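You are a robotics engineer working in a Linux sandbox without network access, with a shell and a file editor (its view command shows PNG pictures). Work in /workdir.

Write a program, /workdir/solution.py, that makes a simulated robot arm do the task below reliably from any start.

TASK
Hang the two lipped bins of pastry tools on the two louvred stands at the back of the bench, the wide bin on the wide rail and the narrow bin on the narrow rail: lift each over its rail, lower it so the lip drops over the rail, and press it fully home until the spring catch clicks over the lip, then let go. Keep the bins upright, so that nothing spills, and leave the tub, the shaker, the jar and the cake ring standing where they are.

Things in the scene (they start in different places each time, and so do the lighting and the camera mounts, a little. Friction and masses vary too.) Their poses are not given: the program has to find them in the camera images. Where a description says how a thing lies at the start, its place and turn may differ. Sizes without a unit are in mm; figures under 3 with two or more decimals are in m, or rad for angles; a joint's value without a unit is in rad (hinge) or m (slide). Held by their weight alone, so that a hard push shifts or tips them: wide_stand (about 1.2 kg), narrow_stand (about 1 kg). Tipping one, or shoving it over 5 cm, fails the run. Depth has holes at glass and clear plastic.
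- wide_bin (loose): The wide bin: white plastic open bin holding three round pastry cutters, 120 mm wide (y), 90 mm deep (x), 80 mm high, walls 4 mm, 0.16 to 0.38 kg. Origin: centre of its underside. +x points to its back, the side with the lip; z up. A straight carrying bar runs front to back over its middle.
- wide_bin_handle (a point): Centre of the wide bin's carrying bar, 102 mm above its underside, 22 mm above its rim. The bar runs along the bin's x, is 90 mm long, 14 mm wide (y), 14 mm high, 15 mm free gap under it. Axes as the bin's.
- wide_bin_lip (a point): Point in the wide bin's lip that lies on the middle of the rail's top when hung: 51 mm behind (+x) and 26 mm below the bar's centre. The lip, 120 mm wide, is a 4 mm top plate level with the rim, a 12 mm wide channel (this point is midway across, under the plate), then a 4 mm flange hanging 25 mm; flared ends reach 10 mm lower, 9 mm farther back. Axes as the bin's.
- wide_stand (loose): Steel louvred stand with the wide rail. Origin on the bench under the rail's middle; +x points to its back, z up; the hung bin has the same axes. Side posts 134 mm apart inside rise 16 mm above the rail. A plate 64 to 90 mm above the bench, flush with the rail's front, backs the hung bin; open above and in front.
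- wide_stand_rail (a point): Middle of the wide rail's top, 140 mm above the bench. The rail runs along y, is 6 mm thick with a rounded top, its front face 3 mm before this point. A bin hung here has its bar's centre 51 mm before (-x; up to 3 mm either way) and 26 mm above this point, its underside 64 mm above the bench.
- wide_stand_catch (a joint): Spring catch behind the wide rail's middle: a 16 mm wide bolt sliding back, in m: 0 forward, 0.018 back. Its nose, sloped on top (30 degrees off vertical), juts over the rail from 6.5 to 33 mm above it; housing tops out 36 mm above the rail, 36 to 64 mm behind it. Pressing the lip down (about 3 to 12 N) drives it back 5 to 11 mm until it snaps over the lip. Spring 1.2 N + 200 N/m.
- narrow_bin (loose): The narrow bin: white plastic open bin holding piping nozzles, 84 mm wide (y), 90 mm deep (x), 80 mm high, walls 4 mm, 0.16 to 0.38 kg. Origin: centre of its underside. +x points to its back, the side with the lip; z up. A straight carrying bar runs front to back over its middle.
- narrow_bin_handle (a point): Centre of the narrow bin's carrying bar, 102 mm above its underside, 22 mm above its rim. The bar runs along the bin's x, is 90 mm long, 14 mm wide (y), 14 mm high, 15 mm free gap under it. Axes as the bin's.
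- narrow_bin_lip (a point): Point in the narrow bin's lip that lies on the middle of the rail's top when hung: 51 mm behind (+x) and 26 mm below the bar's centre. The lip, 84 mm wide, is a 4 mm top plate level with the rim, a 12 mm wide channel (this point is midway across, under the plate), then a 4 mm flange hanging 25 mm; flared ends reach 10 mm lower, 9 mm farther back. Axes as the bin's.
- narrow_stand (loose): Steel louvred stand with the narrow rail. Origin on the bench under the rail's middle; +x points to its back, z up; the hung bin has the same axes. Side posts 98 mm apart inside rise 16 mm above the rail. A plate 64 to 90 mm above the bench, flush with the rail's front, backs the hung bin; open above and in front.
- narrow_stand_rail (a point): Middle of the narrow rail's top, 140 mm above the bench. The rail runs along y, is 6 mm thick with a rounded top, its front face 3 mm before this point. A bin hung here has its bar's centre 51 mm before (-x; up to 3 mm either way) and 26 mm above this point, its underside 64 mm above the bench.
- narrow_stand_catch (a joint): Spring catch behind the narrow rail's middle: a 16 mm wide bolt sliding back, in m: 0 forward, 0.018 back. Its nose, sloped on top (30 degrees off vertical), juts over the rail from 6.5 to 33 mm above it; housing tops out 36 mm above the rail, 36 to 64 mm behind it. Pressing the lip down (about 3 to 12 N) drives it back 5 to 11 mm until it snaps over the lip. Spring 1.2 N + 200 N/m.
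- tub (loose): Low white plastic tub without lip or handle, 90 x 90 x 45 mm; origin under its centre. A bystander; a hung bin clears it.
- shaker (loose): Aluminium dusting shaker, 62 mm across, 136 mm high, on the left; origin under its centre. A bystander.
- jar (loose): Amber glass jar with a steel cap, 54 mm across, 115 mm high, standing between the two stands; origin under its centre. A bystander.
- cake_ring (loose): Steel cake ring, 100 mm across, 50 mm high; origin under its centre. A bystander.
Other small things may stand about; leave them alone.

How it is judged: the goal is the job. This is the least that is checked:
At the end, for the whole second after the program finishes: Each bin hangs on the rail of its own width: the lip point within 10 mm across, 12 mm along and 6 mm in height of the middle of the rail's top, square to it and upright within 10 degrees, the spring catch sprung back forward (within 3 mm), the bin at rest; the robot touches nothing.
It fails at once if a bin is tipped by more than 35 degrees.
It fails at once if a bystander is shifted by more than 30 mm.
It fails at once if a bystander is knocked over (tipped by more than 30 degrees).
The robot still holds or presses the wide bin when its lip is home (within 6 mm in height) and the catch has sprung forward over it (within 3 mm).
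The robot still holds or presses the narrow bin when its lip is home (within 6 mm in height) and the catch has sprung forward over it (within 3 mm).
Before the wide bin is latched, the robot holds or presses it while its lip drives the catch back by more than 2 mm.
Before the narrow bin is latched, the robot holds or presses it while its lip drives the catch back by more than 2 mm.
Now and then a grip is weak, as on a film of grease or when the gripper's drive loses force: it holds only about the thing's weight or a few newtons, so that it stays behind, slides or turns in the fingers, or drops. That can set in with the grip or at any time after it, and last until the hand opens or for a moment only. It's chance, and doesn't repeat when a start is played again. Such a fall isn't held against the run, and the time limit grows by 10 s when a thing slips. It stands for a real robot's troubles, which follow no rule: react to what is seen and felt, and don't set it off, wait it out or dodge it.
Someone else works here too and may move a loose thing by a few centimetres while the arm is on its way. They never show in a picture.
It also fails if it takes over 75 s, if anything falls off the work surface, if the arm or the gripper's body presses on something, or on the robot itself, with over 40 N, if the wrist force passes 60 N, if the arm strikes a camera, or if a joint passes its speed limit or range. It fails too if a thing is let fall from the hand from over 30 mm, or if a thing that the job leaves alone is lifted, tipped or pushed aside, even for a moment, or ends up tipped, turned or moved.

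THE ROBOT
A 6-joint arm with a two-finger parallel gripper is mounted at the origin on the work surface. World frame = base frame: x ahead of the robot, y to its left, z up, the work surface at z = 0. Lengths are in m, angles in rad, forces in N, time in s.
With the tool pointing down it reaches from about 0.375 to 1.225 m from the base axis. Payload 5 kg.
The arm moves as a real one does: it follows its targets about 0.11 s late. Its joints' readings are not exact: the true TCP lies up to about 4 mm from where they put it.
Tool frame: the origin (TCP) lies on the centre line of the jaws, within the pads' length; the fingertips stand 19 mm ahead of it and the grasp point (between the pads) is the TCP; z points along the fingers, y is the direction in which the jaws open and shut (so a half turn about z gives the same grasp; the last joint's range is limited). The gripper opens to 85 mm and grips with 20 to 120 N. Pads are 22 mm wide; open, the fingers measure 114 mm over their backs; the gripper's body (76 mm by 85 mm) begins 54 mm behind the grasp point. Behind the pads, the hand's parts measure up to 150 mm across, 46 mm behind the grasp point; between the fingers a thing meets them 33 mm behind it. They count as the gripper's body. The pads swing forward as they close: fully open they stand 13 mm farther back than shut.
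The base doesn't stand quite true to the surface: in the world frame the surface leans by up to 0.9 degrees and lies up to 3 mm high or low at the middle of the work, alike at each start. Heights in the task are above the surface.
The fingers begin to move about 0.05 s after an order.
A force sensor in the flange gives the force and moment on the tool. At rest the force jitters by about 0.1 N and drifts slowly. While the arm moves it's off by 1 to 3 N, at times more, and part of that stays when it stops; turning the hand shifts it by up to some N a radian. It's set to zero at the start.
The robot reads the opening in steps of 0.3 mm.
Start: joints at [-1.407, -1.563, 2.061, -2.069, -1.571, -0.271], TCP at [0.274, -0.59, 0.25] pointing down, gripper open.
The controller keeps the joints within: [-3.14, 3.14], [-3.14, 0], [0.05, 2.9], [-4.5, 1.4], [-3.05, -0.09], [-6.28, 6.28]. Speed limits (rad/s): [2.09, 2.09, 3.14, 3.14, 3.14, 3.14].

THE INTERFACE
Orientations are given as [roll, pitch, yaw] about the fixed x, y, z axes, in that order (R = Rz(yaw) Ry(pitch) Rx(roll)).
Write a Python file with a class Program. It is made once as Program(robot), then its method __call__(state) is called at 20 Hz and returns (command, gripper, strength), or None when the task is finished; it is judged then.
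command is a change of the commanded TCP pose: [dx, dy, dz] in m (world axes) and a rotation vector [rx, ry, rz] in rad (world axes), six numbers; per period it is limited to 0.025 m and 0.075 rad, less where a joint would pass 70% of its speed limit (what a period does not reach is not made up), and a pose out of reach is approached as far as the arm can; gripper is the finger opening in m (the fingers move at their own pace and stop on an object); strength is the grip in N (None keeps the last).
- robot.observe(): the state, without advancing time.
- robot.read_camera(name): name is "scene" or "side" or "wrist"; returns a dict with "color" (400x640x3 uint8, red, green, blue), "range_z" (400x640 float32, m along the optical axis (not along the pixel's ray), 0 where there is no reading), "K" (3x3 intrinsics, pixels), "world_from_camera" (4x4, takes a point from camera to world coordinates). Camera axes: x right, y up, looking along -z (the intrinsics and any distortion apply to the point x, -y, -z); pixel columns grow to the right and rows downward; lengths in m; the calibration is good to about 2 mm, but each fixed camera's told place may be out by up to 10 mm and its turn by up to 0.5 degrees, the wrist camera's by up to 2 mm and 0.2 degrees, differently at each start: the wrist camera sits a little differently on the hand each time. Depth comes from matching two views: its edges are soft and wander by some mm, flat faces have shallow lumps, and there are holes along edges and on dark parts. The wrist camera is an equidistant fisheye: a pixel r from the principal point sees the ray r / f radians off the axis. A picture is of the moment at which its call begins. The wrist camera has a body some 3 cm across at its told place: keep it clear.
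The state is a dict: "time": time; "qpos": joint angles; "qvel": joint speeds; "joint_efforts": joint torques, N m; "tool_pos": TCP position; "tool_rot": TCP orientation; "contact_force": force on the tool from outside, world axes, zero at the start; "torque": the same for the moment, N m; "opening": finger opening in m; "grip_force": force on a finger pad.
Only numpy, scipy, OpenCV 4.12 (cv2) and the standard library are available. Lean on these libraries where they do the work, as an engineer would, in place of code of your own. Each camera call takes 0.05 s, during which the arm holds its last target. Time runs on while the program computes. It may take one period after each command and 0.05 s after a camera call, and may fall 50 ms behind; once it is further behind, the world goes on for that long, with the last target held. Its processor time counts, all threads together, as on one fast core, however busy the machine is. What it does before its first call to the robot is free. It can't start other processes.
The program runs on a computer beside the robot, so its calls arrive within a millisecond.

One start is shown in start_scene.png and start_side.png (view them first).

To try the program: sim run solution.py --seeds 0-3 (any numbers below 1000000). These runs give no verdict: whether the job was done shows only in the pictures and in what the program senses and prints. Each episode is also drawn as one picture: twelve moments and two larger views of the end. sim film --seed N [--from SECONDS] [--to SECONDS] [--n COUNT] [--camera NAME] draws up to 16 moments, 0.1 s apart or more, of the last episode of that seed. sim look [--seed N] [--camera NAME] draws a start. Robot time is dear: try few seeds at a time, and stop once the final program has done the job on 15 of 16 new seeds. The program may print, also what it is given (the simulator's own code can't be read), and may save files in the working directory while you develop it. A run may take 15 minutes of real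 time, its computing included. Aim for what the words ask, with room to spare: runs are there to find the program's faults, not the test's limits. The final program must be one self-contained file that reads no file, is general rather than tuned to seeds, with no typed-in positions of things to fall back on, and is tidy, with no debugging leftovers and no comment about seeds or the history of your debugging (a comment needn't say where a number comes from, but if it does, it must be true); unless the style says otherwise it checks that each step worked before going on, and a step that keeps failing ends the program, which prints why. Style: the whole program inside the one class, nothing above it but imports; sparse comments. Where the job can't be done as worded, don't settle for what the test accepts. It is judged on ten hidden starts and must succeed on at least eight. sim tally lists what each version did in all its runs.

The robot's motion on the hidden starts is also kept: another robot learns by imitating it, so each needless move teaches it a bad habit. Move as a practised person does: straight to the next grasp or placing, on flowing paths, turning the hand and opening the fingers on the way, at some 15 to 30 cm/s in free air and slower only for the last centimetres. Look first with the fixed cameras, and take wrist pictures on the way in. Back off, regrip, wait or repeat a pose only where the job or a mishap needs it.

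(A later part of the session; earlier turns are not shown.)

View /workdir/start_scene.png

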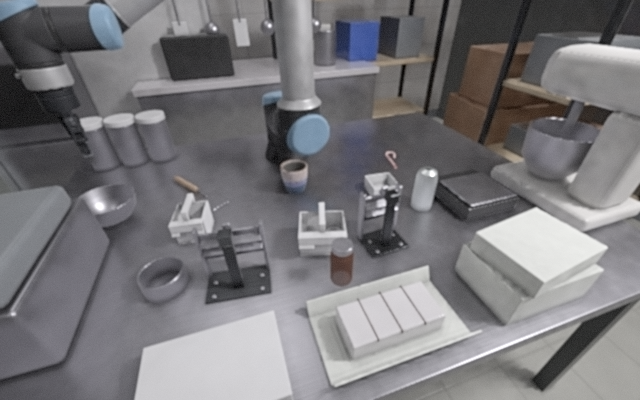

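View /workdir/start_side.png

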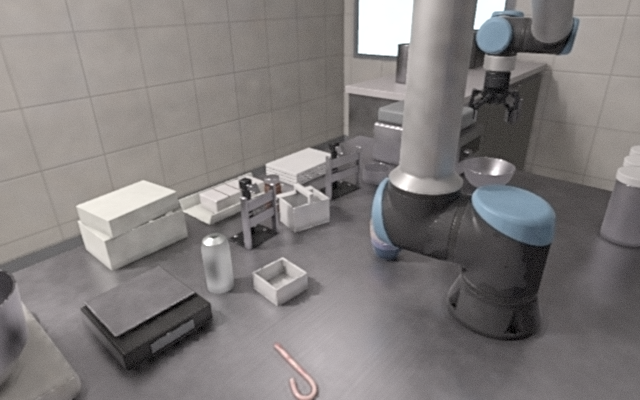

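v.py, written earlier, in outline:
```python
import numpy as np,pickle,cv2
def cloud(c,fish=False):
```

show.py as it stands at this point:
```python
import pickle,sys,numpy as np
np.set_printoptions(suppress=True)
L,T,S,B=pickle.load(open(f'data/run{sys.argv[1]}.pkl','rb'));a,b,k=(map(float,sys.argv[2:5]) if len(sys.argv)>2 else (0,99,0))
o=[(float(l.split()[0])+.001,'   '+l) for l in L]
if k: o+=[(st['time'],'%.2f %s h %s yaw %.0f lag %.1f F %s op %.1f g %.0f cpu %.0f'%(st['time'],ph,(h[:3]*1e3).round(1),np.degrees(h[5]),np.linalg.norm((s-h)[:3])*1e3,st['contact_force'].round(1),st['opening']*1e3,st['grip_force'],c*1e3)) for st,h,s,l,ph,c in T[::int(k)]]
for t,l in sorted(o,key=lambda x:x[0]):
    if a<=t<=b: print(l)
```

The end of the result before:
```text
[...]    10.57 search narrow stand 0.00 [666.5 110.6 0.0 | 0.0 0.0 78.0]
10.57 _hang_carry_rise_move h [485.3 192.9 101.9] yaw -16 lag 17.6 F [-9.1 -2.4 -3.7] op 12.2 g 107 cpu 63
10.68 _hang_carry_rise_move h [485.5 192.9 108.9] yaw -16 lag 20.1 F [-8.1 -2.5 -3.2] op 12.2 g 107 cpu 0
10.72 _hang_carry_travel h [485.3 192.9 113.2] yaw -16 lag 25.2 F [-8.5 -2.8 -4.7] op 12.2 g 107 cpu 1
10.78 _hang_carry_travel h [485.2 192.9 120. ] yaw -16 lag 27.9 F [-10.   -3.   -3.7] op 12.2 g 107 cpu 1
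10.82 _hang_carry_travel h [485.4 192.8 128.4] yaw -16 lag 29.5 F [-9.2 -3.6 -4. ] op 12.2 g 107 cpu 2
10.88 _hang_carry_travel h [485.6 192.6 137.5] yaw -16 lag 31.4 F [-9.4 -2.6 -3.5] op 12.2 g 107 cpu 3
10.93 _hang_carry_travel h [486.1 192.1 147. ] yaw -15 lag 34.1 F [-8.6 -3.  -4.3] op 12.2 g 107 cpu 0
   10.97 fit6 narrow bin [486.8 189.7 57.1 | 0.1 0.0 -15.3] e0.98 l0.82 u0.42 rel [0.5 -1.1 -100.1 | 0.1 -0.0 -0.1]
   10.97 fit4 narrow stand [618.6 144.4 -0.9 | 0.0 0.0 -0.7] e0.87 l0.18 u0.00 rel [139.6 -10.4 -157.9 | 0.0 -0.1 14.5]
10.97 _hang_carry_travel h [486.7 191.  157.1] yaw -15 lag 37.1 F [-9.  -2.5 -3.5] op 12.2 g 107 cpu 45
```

View /workdir/pics/film_32_0.png

```bash
cd /workdir; python3 show.py 0 11 16 0; cat > shots.py <<'E'
from v import *
import sys
L,T,S,B=pickle.load(open(f'data/run{sys.argv[1]}.pkl','rb'));W=[s for s in S if s[0]=='wrist'];R=[]
for t in map(float,sys.argv[2:]):
    n,st,c=min(W,key=lambda s:abs(s[1]['time']-t));P,m=cloud(c,True);h=cv2.applyColorMap(np.clip((P[...,2]-st['tool_pos'][2]+.12)/.15*255,0,255).astype(np.uint8),cv2.COLORMAP_TURBO);h[~m]=0
    cv2.putText(h,'%.2f'%st['time'],(5,25),0,.8,(255,255,255),2);R.append(np.vstack([c['color'][...,::-1],h]))
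cv2.imwrite('a.png',np.hstack(R))
E
python3 shots.py 0 5.33 7.42 14.28
```

View /workdir/a.png

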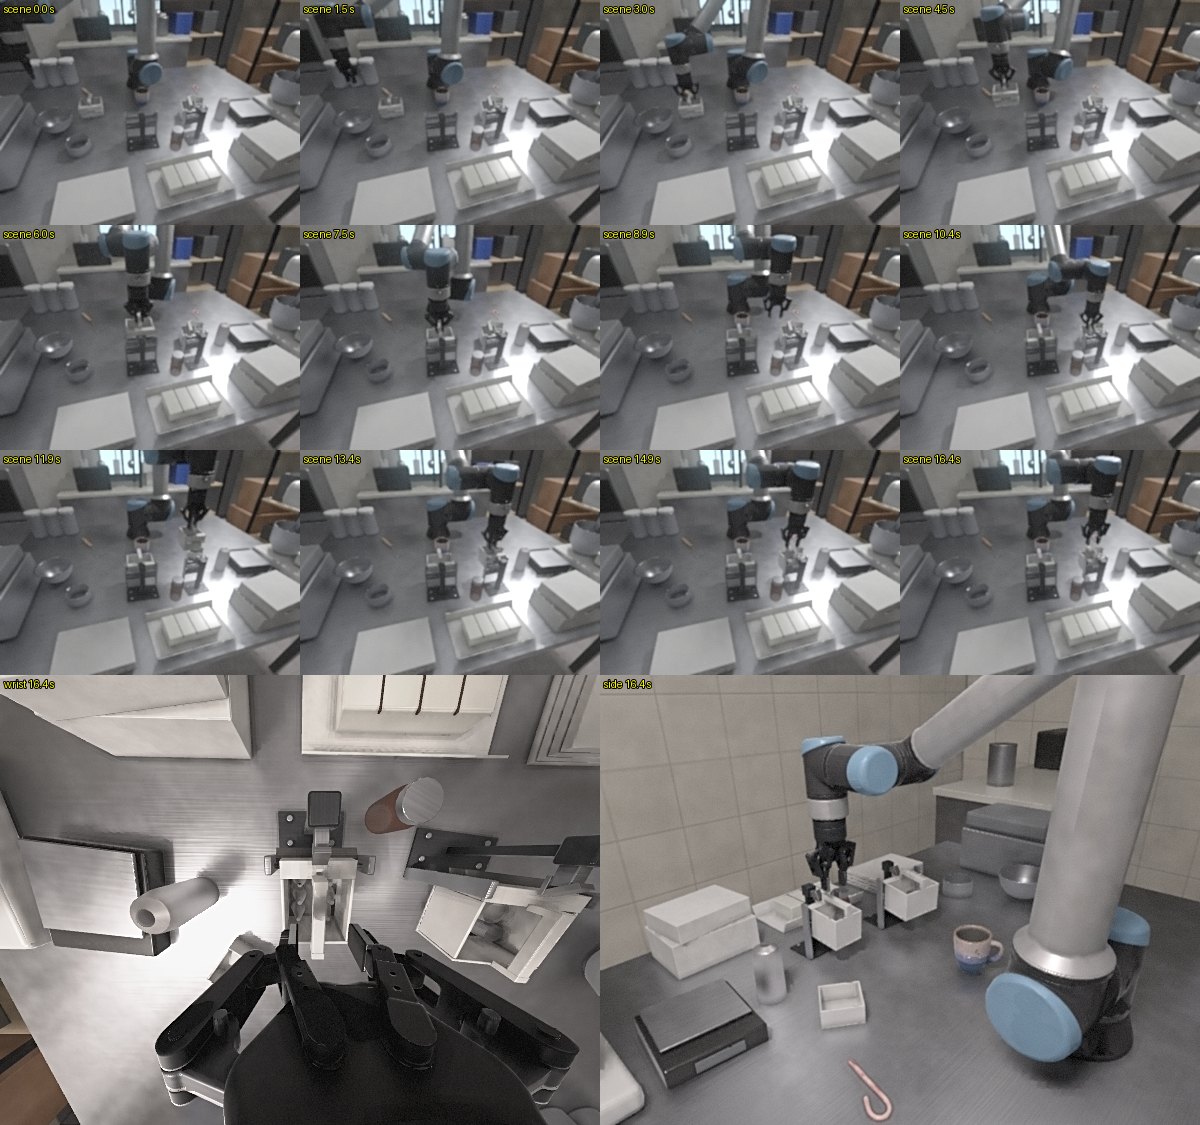

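```text
   11.38 fit6 narrow bin [497.5 173.4 143.8 | 0.3 0.0 -10.7] e0.98 l0.81 u0.42 rel [0.4 -0.7 -100.1 | 0.3 -0.1 0.0]
   11.38 fit4 narrow stand [618.6 152.4 -0.7 | 0.0 0.0 1.2] e0.96 l0.98 u0.25 rel [123.5 1.4 -244.4 | 0.0 -0.1 12.0]
   11.78 fit6 narrow bin [531.6 145.8 181.9 | -0.0 0.1 -3.9] e0.99 l0.82 u0.42 rel [0.3 -1.2 -100.0 | 0.1 0.0 0.0]
   11.78 fit4 narrow stand [618.6 153.2 -0.3 | 0.0 0.0 0.7] e0.98 l0.98 u1.00 rel [86.7 12.7 -282.1 | 0.2 -0.1 4.6]
   12.18 fit6 narrow bin [568.3 149.8 177.3 | 0.1 -0.3 -0.7] e0.99 l0.81 u0.41 rel [0.7 -0.8 -100.2 | 0.3 -0.3 -0.1]
   12.18 fit4 narrow stand [618.4 152.9 -0.0 | 0.0 0.0 0.8] e0.95 l0.16 u0.94 rel [50.7 3.4 -277.5 | 0.2 -0.0 1.4]
   12.18 fit3 narrow stand [618.4 153.0 -0.0 | 0.0 0.0 0.7] e0.94 l0.16 u0.94 rel [50.8 3.5 -277.5 | 0.2 -0.0 1.3]
   14.28 fit6 narrow bin [569.9 152.5 62.6 | 0.1 -1.4 0.5] e0.70 l0.80 u0.42 rel [3.5 -0.7 -100.0 | 0.4 -1.6 -0.2]
   14.28 fit4 narrow stand [620.8 152.8 -0.2 | 0.0 0.0 0.6] e0.98 l0.52 u0.94 rel [54.5 -0.8 -162.6 | 0.3 -0.2 -0.1]
   14.28 catch -2.9 lip [-1.8 0.1 0.0 | 0.1 -1.4 -0.1] inhand [3.5 -0.7 -100.0 | 0.4 -1.6 -0.2]
```

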